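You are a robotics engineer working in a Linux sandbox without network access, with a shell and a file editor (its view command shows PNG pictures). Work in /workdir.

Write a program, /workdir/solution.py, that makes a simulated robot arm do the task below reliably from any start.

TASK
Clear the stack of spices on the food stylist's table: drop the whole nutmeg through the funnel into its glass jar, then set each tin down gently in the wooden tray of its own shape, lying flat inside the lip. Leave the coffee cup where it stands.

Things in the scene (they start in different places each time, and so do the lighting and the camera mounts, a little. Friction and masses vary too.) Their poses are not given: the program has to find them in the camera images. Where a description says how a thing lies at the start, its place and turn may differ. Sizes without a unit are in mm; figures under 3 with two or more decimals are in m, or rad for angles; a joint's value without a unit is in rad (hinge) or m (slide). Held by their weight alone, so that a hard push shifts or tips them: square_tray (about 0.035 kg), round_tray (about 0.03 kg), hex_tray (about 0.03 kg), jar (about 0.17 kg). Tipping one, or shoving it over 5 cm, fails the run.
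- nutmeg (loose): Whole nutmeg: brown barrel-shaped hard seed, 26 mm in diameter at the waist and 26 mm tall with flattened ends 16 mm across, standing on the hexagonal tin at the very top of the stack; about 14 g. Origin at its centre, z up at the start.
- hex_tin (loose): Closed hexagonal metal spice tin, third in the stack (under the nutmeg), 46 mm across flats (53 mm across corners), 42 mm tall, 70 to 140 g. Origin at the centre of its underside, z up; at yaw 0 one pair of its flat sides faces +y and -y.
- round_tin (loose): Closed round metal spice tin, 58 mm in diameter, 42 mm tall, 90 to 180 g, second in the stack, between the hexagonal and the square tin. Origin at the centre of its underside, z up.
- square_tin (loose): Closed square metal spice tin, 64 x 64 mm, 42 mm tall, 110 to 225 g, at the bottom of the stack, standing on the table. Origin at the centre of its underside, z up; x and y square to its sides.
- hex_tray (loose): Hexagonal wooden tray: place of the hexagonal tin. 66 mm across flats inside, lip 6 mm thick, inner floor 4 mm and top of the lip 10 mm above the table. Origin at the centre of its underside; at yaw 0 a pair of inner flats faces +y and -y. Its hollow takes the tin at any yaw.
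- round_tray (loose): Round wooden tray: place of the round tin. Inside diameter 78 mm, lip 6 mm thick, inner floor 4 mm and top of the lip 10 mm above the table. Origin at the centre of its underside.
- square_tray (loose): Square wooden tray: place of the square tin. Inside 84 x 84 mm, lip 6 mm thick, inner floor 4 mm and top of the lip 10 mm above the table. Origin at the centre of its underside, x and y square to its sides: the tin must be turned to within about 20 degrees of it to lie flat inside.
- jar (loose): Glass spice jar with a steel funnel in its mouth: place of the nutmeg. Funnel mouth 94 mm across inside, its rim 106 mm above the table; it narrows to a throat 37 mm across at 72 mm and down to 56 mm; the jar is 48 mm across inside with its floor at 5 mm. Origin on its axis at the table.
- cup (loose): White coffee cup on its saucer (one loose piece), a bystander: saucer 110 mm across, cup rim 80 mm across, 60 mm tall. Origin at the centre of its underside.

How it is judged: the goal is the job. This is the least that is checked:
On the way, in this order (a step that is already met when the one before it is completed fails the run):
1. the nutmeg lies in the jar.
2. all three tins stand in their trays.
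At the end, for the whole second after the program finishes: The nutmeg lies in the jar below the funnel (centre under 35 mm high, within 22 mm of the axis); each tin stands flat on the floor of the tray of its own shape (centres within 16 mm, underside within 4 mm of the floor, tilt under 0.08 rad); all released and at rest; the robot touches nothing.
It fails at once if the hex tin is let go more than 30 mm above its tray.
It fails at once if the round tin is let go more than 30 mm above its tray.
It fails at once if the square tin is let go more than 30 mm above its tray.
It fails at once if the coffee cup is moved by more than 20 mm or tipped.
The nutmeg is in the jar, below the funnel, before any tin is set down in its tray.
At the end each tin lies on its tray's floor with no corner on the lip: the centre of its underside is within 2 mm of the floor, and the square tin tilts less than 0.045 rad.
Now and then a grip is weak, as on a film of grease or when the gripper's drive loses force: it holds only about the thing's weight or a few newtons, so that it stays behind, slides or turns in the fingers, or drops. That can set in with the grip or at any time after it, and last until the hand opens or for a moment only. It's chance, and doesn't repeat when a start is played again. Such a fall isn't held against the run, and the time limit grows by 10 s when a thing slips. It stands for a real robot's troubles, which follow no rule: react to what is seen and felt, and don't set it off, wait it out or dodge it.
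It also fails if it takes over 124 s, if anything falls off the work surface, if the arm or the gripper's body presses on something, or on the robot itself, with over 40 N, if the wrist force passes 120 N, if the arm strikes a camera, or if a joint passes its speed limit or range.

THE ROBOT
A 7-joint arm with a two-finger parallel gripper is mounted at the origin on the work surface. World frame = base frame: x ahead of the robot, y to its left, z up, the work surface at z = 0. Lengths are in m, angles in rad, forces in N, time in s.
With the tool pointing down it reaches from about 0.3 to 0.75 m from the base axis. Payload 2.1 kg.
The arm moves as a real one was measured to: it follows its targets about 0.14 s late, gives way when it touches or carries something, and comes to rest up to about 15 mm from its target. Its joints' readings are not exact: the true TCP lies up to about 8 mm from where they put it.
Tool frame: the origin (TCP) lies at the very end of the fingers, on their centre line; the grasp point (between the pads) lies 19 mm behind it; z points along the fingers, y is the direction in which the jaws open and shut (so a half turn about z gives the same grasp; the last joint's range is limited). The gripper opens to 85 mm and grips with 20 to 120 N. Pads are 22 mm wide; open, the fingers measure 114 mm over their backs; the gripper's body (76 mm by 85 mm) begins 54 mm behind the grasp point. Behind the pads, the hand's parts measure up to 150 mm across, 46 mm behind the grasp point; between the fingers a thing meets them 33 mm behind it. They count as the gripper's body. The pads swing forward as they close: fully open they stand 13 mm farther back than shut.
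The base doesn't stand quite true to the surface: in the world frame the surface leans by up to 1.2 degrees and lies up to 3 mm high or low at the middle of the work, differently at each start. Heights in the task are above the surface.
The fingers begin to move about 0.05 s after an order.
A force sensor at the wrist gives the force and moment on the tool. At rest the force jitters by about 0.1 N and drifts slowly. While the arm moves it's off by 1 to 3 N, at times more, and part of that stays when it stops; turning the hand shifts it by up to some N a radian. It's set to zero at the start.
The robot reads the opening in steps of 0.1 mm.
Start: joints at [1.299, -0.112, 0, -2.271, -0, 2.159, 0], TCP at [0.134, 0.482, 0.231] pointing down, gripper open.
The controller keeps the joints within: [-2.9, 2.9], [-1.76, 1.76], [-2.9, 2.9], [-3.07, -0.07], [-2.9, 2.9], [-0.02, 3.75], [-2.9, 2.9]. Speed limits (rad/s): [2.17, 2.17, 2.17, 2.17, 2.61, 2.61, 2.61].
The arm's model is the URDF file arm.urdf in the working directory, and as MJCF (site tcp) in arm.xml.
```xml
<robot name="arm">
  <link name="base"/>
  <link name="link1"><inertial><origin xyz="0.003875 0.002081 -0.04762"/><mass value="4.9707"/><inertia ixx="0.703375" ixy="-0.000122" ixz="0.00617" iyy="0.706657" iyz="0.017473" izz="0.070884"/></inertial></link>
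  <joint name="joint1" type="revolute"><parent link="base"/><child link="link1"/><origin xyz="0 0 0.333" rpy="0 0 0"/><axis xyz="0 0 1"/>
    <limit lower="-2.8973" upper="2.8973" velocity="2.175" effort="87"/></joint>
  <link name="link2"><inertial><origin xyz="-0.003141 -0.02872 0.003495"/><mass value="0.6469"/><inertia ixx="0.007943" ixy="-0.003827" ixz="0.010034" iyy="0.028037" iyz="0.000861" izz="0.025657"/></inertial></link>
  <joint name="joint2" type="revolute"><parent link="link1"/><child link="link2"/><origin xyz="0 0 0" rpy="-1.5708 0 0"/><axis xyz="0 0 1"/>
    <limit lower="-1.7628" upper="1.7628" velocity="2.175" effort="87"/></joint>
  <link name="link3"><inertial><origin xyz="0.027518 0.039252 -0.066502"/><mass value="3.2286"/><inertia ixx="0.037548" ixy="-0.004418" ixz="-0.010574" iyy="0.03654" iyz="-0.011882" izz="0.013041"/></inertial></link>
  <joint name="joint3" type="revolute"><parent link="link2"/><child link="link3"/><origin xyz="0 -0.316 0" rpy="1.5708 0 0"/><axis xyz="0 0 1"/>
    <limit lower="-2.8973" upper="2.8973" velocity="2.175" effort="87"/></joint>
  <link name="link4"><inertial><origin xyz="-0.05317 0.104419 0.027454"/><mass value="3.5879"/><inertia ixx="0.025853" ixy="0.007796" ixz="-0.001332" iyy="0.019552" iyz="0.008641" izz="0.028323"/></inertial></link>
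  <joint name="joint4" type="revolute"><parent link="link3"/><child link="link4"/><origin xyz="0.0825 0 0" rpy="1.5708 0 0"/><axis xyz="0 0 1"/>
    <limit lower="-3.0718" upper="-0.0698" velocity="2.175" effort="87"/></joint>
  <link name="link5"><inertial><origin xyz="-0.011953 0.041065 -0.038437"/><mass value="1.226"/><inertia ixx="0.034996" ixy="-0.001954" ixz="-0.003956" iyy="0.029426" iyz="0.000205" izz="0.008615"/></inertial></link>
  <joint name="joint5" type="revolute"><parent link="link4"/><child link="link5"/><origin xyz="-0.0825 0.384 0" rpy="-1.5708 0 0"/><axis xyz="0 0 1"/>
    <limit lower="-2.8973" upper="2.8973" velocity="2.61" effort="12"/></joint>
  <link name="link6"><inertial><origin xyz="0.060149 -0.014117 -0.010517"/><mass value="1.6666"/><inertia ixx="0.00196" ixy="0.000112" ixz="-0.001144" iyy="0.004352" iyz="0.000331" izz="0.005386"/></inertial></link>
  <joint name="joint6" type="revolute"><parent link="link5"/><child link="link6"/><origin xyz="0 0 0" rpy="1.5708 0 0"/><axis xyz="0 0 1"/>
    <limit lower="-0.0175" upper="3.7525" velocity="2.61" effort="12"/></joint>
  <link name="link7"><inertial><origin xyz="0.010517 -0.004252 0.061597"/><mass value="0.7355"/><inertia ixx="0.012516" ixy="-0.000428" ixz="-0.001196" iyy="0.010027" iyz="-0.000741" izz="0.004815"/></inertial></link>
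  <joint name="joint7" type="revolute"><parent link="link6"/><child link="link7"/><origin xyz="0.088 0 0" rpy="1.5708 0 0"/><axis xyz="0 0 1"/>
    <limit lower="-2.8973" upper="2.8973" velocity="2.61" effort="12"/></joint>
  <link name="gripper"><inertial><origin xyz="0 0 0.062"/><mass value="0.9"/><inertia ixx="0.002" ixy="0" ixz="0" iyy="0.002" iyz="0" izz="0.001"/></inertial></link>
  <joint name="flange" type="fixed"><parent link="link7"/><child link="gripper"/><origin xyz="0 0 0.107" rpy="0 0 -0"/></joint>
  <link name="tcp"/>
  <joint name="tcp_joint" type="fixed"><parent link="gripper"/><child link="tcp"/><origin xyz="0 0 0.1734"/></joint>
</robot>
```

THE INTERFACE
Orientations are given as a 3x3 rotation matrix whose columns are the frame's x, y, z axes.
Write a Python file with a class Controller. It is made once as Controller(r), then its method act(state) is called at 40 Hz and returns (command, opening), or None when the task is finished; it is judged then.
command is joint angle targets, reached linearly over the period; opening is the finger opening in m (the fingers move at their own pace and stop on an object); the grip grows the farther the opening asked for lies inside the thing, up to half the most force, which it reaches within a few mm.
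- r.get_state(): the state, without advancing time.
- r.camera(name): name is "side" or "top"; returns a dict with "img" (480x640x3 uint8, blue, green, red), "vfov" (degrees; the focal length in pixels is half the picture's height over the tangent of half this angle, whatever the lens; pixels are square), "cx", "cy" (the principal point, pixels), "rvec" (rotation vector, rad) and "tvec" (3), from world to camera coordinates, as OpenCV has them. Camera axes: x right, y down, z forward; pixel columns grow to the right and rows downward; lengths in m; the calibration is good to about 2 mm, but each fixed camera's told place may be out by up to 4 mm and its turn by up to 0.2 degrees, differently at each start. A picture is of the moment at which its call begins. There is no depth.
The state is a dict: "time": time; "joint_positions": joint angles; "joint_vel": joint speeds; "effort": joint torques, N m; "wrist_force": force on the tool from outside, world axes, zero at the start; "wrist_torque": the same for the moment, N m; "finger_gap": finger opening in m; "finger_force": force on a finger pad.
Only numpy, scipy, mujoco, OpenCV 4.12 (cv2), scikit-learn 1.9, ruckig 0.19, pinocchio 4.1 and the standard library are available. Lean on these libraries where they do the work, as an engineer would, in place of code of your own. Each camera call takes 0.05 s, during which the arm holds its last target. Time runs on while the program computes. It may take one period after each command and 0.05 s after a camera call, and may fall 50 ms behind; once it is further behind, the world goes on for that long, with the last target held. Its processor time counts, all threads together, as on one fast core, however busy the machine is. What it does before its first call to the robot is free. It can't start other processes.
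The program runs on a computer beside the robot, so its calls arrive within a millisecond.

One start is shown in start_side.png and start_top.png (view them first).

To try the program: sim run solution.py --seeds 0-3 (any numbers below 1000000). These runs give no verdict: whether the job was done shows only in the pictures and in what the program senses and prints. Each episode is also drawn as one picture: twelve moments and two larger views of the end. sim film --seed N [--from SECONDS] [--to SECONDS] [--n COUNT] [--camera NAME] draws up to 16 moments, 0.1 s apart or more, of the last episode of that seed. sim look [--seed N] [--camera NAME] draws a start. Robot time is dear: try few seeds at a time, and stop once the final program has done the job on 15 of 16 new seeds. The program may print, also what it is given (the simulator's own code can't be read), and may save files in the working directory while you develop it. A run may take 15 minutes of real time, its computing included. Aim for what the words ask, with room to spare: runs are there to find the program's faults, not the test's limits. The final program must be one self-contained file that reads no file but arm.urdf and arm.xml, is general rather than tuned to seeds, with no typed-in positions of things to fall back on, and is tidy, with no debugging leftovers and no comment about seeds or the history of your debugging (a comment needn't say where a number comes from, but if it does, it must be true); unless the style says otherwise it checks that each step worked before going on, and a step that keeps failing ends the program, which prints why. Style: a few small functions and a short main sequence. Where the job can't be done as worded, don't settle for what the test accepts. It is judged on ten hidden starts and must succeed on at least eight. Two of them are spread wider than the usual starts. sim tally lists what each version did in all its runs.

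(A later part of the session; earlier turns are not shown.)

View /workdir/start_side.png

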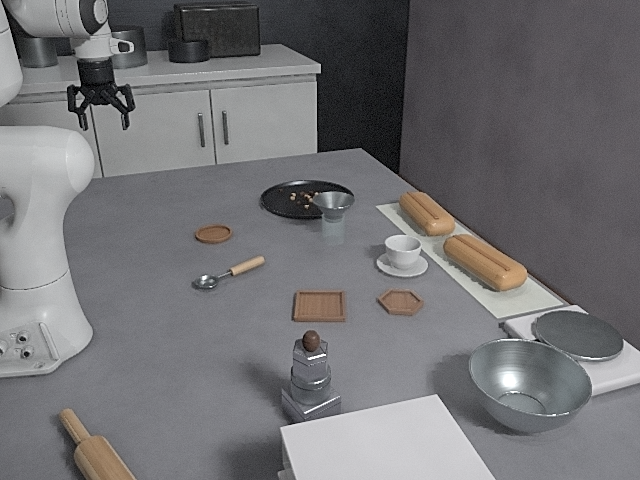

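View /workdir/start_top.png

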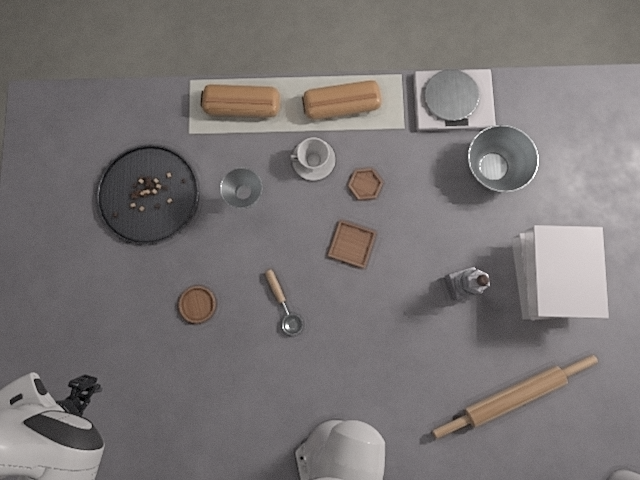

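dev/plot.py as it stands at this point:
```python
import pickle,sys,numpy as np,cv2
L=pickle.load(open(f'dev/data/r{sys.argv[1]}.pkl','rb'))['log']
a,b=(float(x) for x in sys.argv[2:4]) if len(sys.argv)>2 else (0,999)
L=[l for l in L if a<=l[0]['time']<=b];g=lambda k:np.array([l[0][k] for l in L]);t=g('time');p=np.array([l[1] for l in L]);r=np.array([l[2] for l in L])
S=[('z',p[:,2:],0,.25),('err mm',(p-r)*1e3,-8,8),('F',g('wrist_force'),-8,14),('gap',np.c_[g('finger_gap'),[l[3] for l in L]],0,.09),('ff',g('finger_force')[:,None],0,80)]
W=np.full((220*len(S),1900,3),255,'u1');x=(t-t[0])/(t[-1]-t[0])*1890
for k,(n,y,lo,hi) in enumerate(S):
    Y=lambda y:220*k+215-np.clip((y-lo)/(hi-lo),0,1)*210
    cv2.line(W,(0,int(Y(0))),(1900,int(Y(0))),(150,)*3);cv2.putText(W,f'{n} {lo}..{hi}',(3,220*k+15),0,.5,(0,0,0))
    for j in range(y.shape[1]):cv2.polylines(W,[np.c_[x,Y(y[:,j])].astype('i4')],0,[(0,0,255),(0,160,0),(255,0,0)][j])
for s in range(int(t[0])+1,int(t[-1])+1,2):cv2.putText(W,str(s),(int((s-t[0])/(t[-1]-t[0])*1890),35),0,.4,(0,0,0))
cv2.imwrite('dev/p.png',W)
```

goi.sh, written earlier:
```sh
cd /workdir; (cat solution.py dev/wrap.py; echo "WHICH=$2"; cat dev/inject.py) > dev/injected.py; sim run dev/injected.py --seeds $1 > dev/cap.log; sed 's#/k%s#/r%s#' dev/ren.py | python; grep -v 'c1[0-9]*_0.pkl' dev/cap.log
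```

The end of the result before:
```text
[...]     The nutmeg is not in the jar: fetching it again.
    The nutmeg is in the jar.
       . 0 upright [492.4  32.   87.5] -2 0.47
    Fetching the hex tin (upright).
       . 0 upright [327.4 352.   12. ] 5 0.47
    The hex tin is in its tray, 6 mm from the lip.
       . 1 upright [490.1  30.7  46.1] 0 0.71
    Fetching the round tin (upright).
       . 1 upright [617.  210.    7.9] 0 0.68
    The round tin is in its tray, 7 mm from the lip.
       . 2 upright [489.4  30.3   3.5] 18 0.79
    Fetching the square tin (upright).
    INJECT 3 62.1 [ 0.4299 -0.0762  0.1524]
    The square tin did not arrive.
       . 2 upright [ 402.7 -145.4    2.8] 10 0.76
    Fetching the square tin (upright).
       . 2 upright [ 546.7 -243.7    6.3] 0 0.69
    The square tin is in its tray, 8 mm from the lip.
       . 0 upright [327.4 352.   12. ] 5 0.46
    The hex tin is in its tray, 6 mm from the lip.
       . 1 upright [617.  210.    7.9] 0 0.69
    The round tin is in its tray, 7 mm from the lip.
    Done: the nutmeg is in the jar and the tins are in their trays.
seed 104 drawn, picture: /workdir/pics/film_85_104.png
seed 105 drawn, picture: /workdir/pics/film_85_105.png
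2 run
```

```bash
cd /workdir; cat > dev/inject.py <<'E'

_B2 = Controller
class Controller(_B2):
    g=None
    def act(s, st):
        out=super().act(st)
        if out is None: return None
        names=s.log[-1][4]
        if 'set_down' in names and s.log[-1][1][2]<.06 and s.arm.opening<st['finger_gap']-.005:
            if s.g is None: s.g=st['finger_gap']-.002
            s.g+=np.clip((st['finger_force']-1.2)*2e-5,-3e-5,4e-4)
            return out[0],s.g
        s.g=None
        return out
E
bash dev/goi.sh 10 "[]"; python dev/plot.py 10 22 66
```

View /workdir/dev/p.png

```text
seed 10: ran (67.79 s, 1.54 s of it while the program computed)
  peaks (forces smoothed over 0.04 s; joint_speed as a share of its limit): {'wrist_N': 10.96, 'joint_speed': 0.71}
  printed:
    The nutmeg is in the jar.
       . 0 upright [ 541.3 -215.7   80.2] 5 0.58
    Fetching the hex tin (upright).
       . 0 upright [ 527.  -360.7    0.9] 23 0.47
    The hex tin is in its tray, 7 mm from the lip.
       . 1 upright [ 542.  -215.    37.5] 0 0.58
    Fetching the round tin (upright).
       . 1 upright [579.3 -27.6  -0. ] 0 0.75
    The round tin is in its tray, 8 mm from the lip.
       . 2 upright [ 543.6 -214.    -4.5] 67 0.69
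    Fetching the square tin (upright).
       . 2 upright [420.  289.    5.2] 20 0.69
    The square tin is in its tray, 9 mm from the lip.
       . 0 upright [ 527.  -360.     0.2] 23 0.47
    The hex tin is in its tray, 6 mm from the lip.
       . 1 upright [579.3 -27.6  -0. ] 0 0.76
    The round tin is in its tray, 8 mm from the lip.
    Done: the nutmeg is in the jar and the tins are in their trays.
seed 10 drawn, picture: /workdir/pics/film_86_10.png
1 run
```

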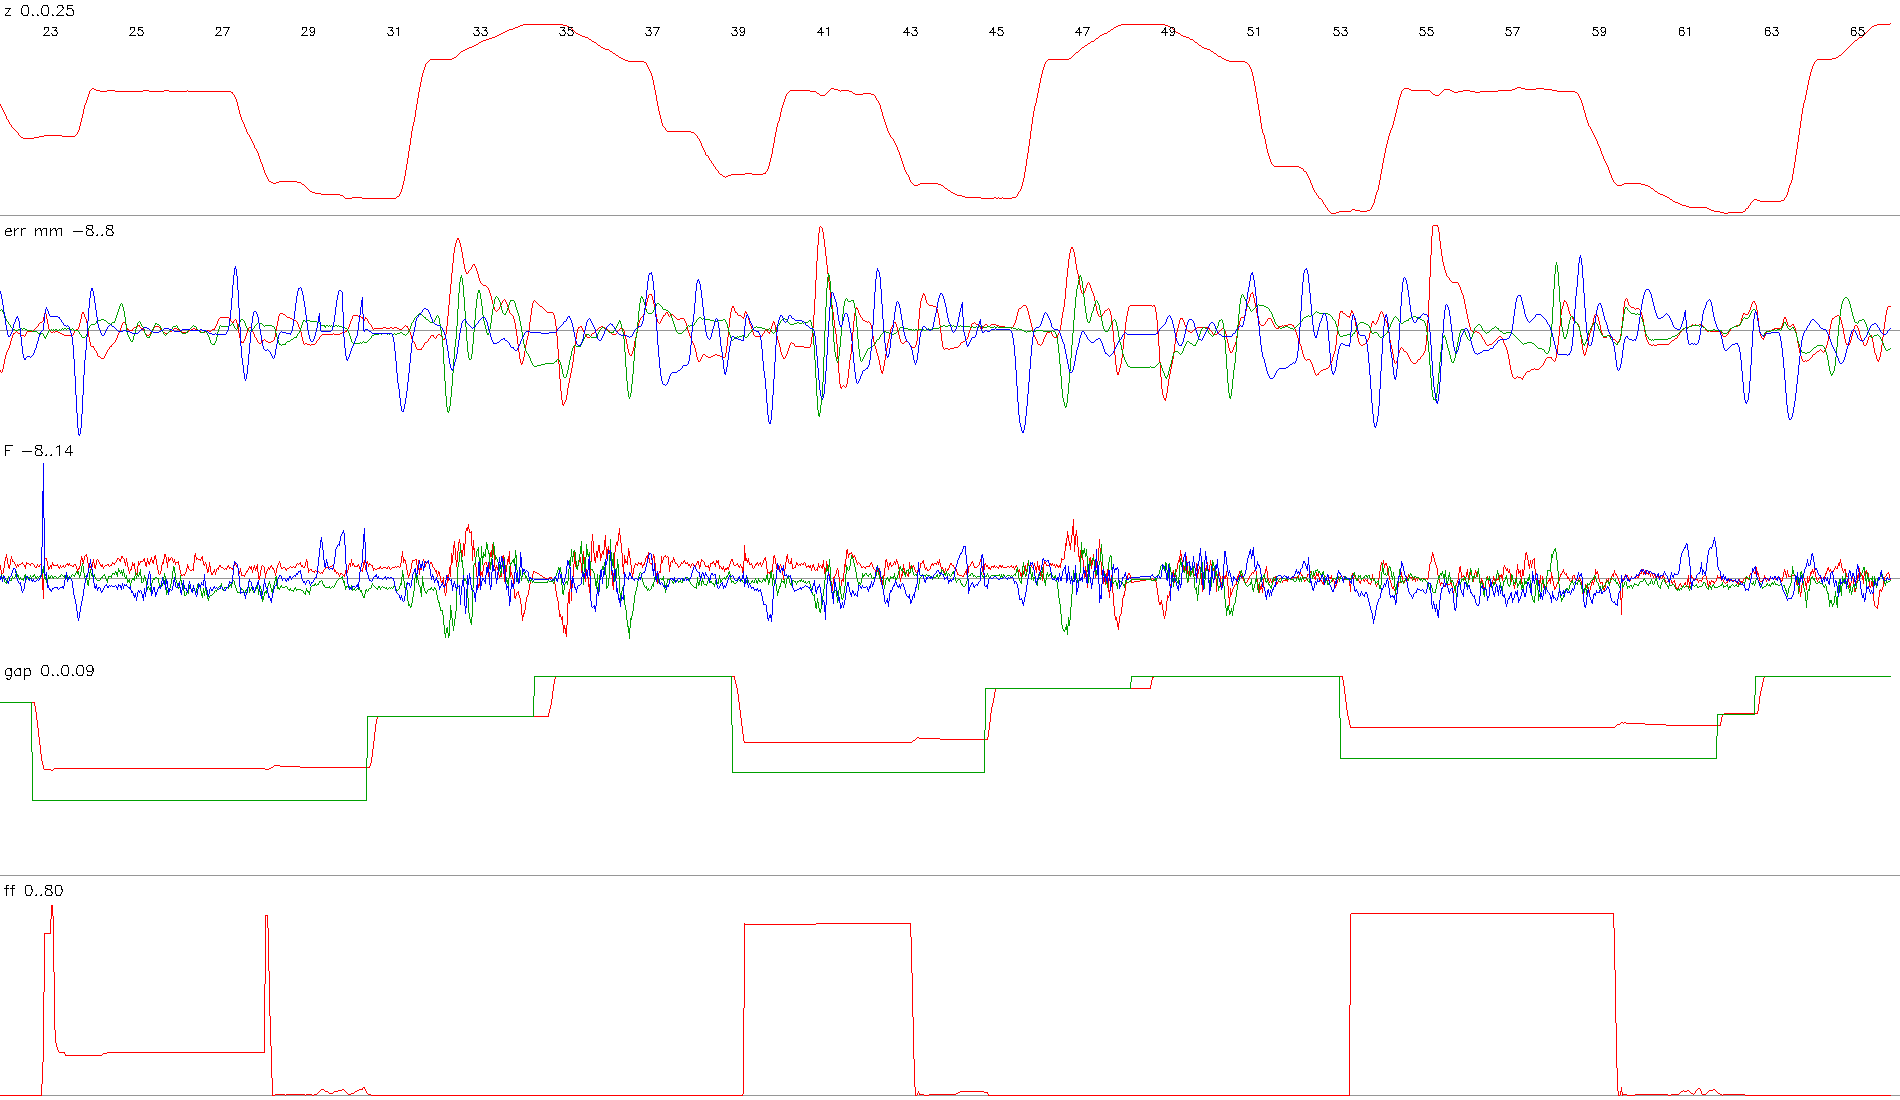

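```bash
cd /workdir; sim run solution.py --seeds 200-207 > dev/f1.log; grep -v 'Fetching.*upright\|printed\|drawn' dev/f1.log | sed 's/ (forces.*limit)//; s/is in its tray, //'
```

```text
seed 200: ran (64.12 s, 2.07 s of it while the program computed)
  peaks: {'wrist_N': 12.91, 'joint_speed': 0.54}
    The nutmeg is in the jar.
    The hex tin 9 mm from the lip.
    The round tin 8 mm from the lip.
    The square tin 8 mm from the lip.
    The hex tin 9 mm from the lip.
    The round tin 8 mm from the lip.
    Done: the nutmeg is in the jar and the tins are in their trays.
seed 201: ran (62.32 s, 1.99 s of it while the program computed)
  peaks: {'wrist_N': 9.39, 'joint_speed': 0.54}
    The nutmeg is in the jar.
    The hex tin 9 mm from the lip.
    The round tin 7 mm from the lip.
    The square tin 7 mm from the lip.
    The hex tin 9 mm from the lip.
    The round tin 7 mm from the lip.
    Done: the nutmeg is in the jar and the tins are in their trays.
seed 202: ran (63.03 s, 1.88 s of it while the program computed)
  peaks: {'wrist_N': 7.5, 'joint_speed': 0.55}
    The nutmeg is in the jar.
    The hex tin 6 mm from the lip.
    The round tin 5 mm from the lip.
    The square tin 6 mm from the lip.
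    The hex tin 7 mm from the lip.
    The round tin 5 mm from the lip.
    Done: the nutmeg is in the jar and the tins are in their trays.
seed 203: ran (64.01 s, 2.73 s of it while the program computed)
  peaks: {'wrist_N': 12.43, 'joint_speed': 0.55}
    The nutmeg is in the jar.
    The hex tin 7 mm from the lip.
    The round tin 9 mm from the lip.
    The square tin 8 mm from the lip.
    The hex tin 7 mm from the lip.
    The round tin 9 mm from the lip.
    Done: the nutmeg is in the jar and the tins are in their trays.
seed 204: ran (62.21 s, 1.21 s of it while the program computed)
  peaks: {'wrist_N': 11.56, 'joint_speed': 0.55}
    The nutmeg is in the jar.
    The hex tin 8 mm from the lip.
    The round tin 8 mm from the lip.
    The square tin 8 mm from the lip.
    The hex tin 8 mm from the lip.
    The round tin 8 mm from the lip.
    Done: the nutmeg is in the jar and the tins are in their trays.
seed 205: ran (63.16 s, 1.51 s of it while the program computed)
  peaks: {'wrist_N': 10.72, 'joint_speed': 0.66}
    The nutmeg is in the jar.
    The hex tin 6 mm from the lip.
    The round tin 9 mm from the lip.
    The square tin 7 mm from the lip.
    The hex tin 6 mm from the lip.
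    The round tin 9 mm from the lip.
    Done: the nutmeg is in the jar and the tins are in their trays.
seed 206: ran (66.55 s, 2.52 s of it while the program computed)
  peaks: {'wrist_N': 9.74, 'joint_speed': 0.56}
    The nutmeg is in the jar.
    The hex tin 8 mm from the lip.
    The round tin 9 mm from the lip.
    The square tin 7 mm from the lip.
    The hex tin 8 mm from the lip.
    The round tin 9 mm from the lip.
    Done: the nutmeg is in the jar and the tins are in their trays.
seed 207: ran (65.45 s, 1.8 s of it while the program computed)
  peaks: {'wrist_N': 8.38, 'joint_speed': 0.57}
    The nutmeg is in the jar.
    The hex tin 9 mm from the lip.
    The round tin 8 mm from the lip.
    The square tin 8 mm from the lip.
    The hex tin 9 mm from the lip.
    The round tin 8 mm from the lip.
    Done: the nutmeg is in the jar and the tins are in their trays.
8 run
```

```bash
cd /workdir; sim run solution.py --seeds 208-215 > dev/f2.log; grep -v 'printed\|drawn' dev/f2.log | sed 's/ (forces.*limit)//; s/is in its tray, //' | grep -v 'Fetching.*upright'; grep -c Fetching dev/f1.log dev/f2.log
python - <<'E'
import cv2,glob,numpy as np
for b in(200,208):
    ims=[]
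    for s in range(b,b+8):
        im=cv2.imread(glob.glob(f'pics/film_*_{s}.png')[0])[675:]
        ims.append(cv2.resize(np.hstack([im[90:350,130:500],im[160:420,720:1120]]),None,fx=1.3,fy=1.3,interpolation=cv2.INTER_CUBIC))
    cv2.imwrite(f'dev/end{b}.png',np.vstack([np.hstack(ims[i:i+2]) for i in range(0,8,2)]))
E
```

View /workdir/dev/end200.png

View /workdir/dev/end208.png

```text
seed 208: ran (65.7 s, 1.72 s of it while the program computed)
  peaks: {'wrist_N': 13.08, 'joint_speed': 0.55}
    The nutmeg is in the jar.
    The hex tin 8 mm from the lip.
    The round tin 6 mm from the lip.
    The square tin 7 mm from the lip.
    The hex tin 8 mm from the lip.
    The round tin 6 mm from the lip.
    Done: the nutmeg is in the jar and the tins are in their trays.
seed 209: ran (68.46 s, 2.51 s of it while the program computed)
  peaks: {'wrist_N': 8.33, 'joint_speed': 0.59}
    The nutmeg is in the jar.
    The hex tin 7 mm from the lip.
    The round tin 9 mm from the lip.
    The square tin 8 mm from the lip.
    The hex tin 7 mm from the lip.
    The round tin 9 mm from the lip.
    Done: the nutmeg is in the jar and the tins are in their trays.
seed 210: ran (65.24 s, 2.02 s of it while the program computed)
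  peaks: {'wrist_N': 7.5, 'joint_speed': 0.54}
    The nutmeg is in the jar.
    The hex tin 8 mm from the lip.
    The round tin 8 mm from the lip.
    The square tin 9 mm from the lip.
    The hex tin 8 mm from the lip.
    The round tin 8 mm from the lip.
    Done: the nutmeg is in the jar and the tins are in their trays.
seed 211: ran (65.2 s, 1.75 s of it while the program computed)
  peaks: {'wrist_N': 11.89, 'joint_speed': 0.57}
    The nutmeg is in the jar.
    The hex tin 8 mm from the lip.
    The round tin 9 mm from the lip.
    The square tin 6 mm from the lip.
    The hex tin 8 mm from the lip.
    The round tin 9 mm from the lip.
    Done: the nutmeg is in the jar and the tins are in their trays.
seed 212: ran (62.71 s, 1.73 s of it while the program computed)
  peaks: {'wrist_N': 10.19, 'joint_speed': 0.71}
    The nutmeg is in the jar.
    The hex tin 7 mm from the lip.
    The round tin 9 mm from the lip.
    The square tin 6 mm from the lip.
    The hex tin 7 mm from the lip.
    The round tin 9 mm from the lip.
    Done: the nutmeg is in the jar and the tins are in their trays.
seed 213: ran (65.53 s, 1.45 s of it while the program computed)
  peaks: {'wrist_N': 9.95, 'joint_speed': 0.55}
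    The nutmeg is in the jar.
    The hex tin 8 mm from the lip.
    The round tin 9 mm from the lip.
    The square tin 9 mm from the lip.
    The hex tin 8 mm from the lip.
    The round tin 9 mm from the lip.
    Done: the nutmeg is in the jar and the tins are in their trays.
seed 214: ran (66.08 s, 2.06 s of it while the program computed)
  peaks: {'wrist_N': 11.62, 'joint_speed': 0.55}
    The nutmeg is in the jar.
    The hex tin 7 mm from the lip.
    The round tin 9 mm from the lip.
    The square tin 9 mm from the lip.
    The hex tin 6 mm from the lip.
    The round tin 9 mm from the lip.
    Done: the nutmeg is in the jar and the tins are in their trays.
seed 215: ran (70.69 s, 1.32 s of it while the program computed)
  peaks: {'wrist_N': 9.41, 'joint_speed': 0.54}
    The nutmeg is in the jar.
    The hex tin did not arrive.
    The hex tin 7 mm from the lip.
    The round tin 7 mm from the lip.
    The square tin 10 mm from the lip.
    The hex tin 7 mm from the lip.
    The round tin 8 mm from the lip.
    Done: the nutmeg is in the jar and the tins are in their trays.
8 run
dev/f1.log:24
dev/f2.log:25
```

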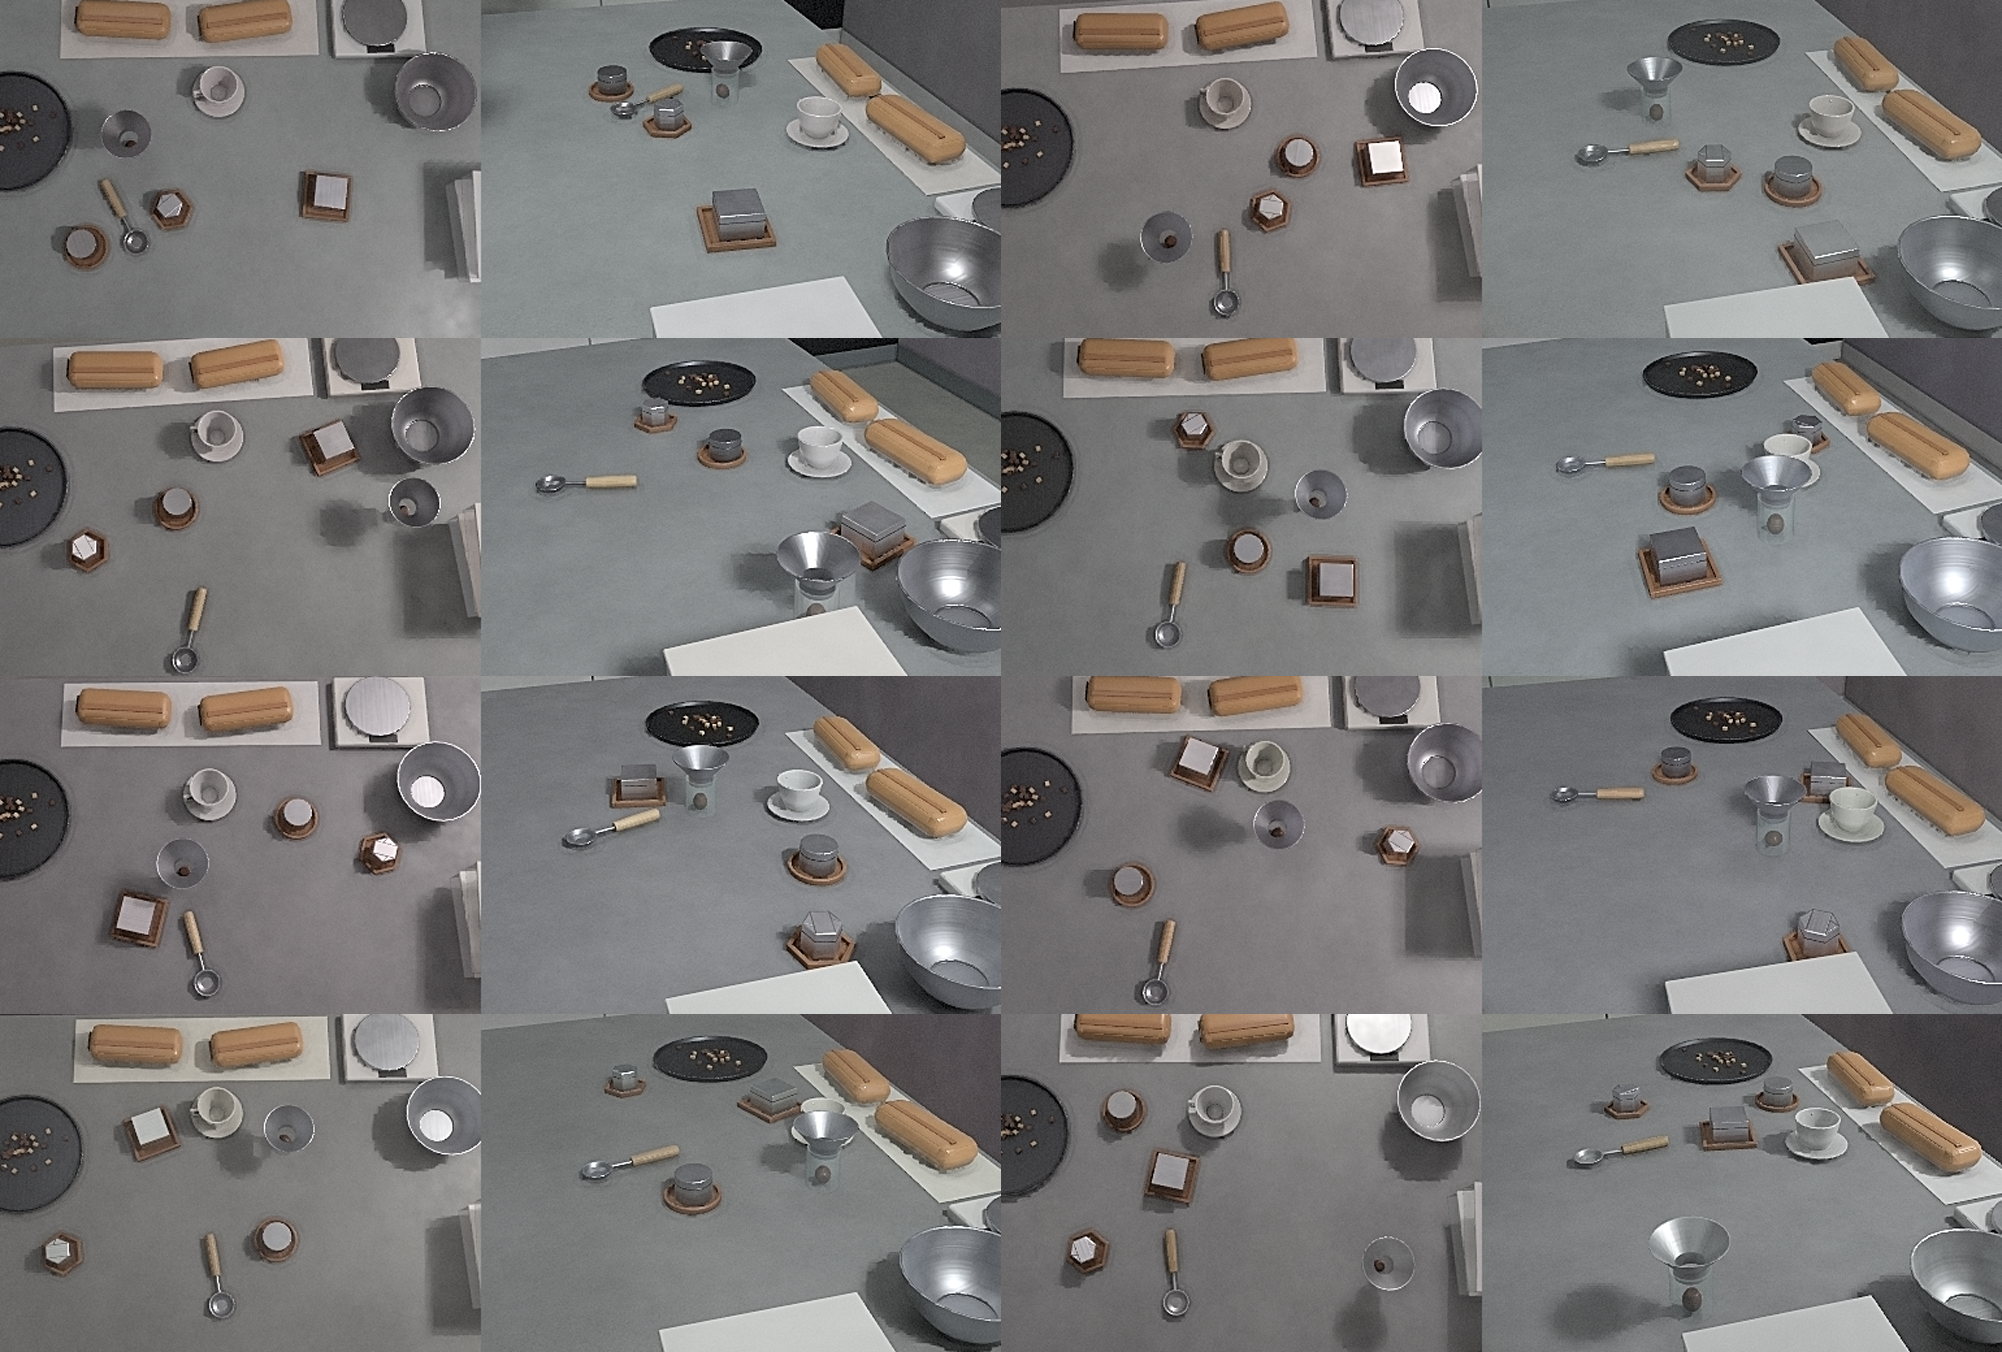

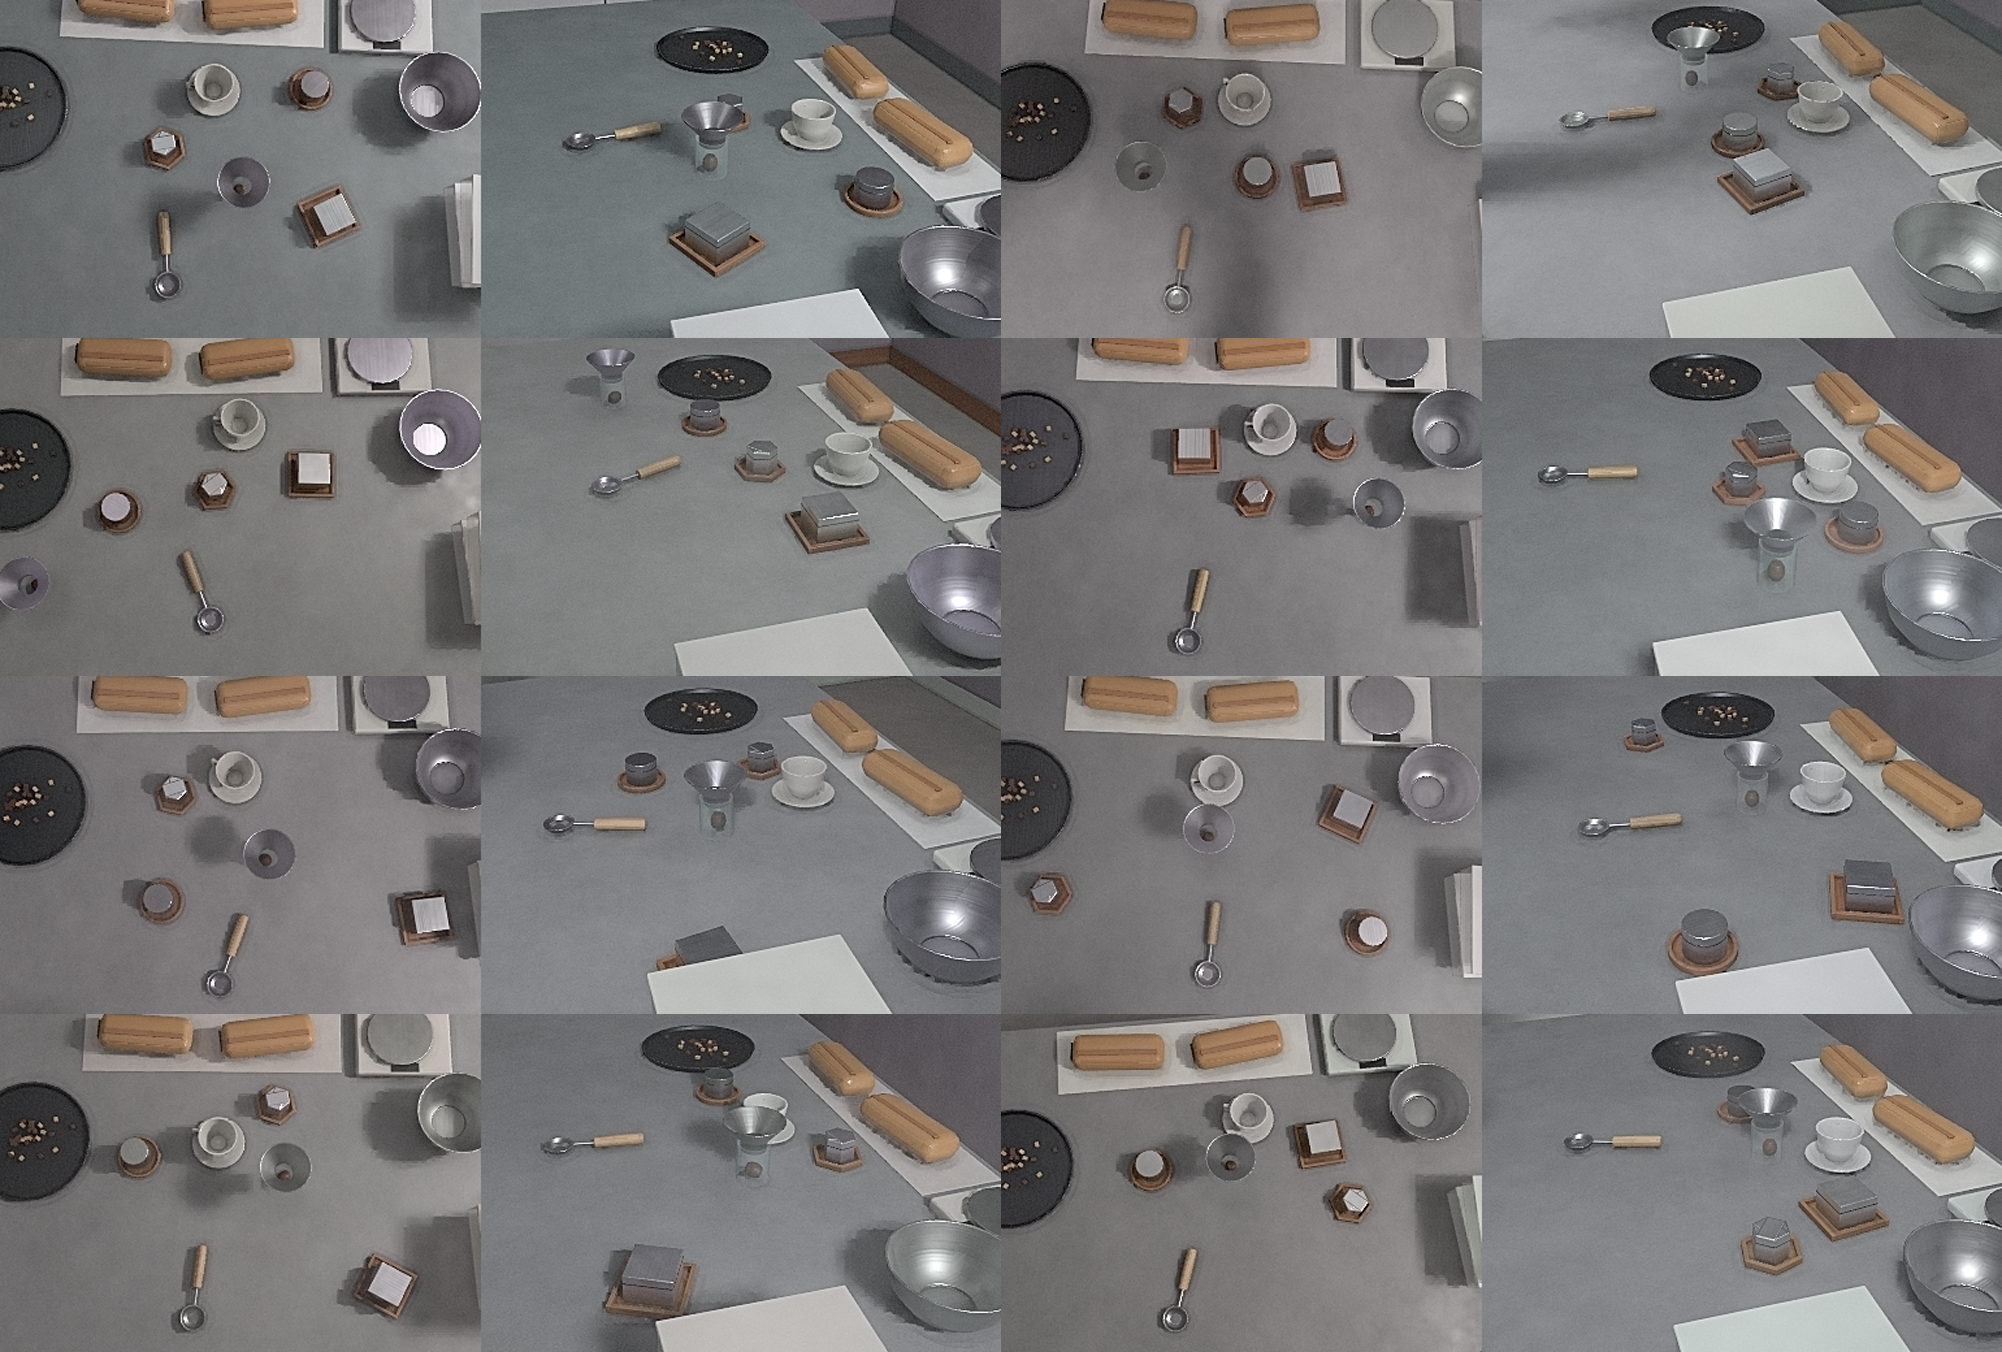

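```bash
cd /workdir; sim film --seed 215 --from 20 --to 26 --n 12; sim tally | tail -40; wc -l solution.py; grep -n 'print(' solution.py; grep -n -i 'seed\|debug' solution.py
```

View /workdir/pics/part_6_215.png

```text
picture: /workdir/pics/part_6_215.png
versions 1-2: 32 runs
version 3, dev/exp1.py: 3 runs, on seeds 0-2; peak wrist force 4 N, highest fall 0 mm
version 4, dev/exp2.py: 3 runs, on seeds 0-2; peak wrist force 4 N, highest fall 0 mm
version 5, dev/exp2.py: 14 runs, on seeds 0-13; peak wrist force 4 N, highest fall 0 mm
version 6, dev/logged.py: 4 runs, on seeds 0-3; peak wrist force 12 N, highest fall 67 mm
version 7, dev/logged.py: 8 runs, on seeds 3-10; peak wrist force 14 N, highest fall 77 mm
version 8, dev/injected.py: 4 runs, on seeds 11-14; peak wrist force 11 N, highest fall 100 mm
version 9, dev/injected.py: 4 runs, on seeds 15-18; peak wrist force 10 N, highest fall 123 mm
version 10, dev/injected.py: 3 runs, on seeds 15-17; peak wrist force 12 N, highest fall 112 mm
version 11, dev/logged.py: 8 runs, on seeds 100-107; peak wrist force 16 N, highest fall 76 mm
version 12, dev/injected.py: 2 runs, on seeds 104-105; peak wrist force 10 N, highest fall 118 mm
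version 13, dev/injected.py: 1 runs, on seeds 10; peak wrist force 11 N, highest fall 57 mm
version 14, solution.py as it stands: 16 runs, on seeds 200-215; peak wrist force 13 N, highest fall 76 mm
688 solution.py
539:            print("Stopped:", failure)
547:        print("Done: the nutmeg is in the jar and the tins are in their trays.")
583:                print("The fingers met something on the way down.")
589:            print("The fingers did not close on the thing.")
661:                print("The nutmeg is in the jar.")
665:            print("The nutmeg is not in the jar: fetching it again.")
675:                print(f"The {tin.name} tin is in its tray, {1000 * clearance(tin, pose, tray):.0f} mm from the lip.")
679:            print(f"Fetching the {tin.name} tin ({posture}).")
686:                print(f"The {tin.name} tin did not arrive.")
```

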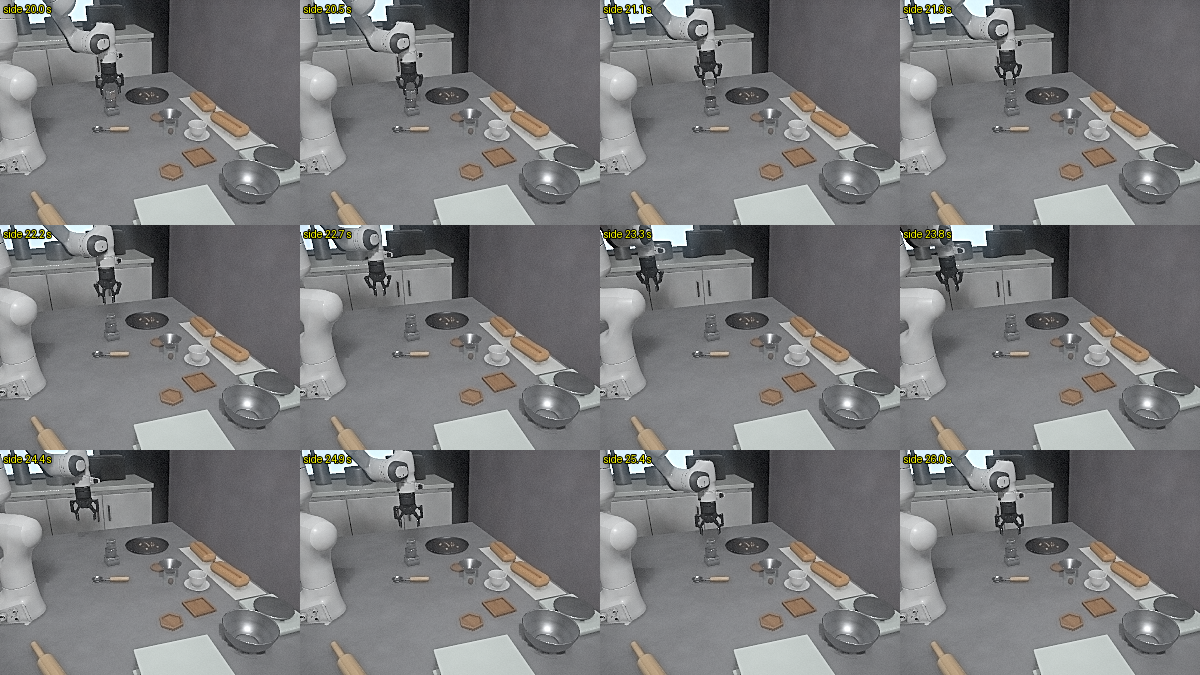

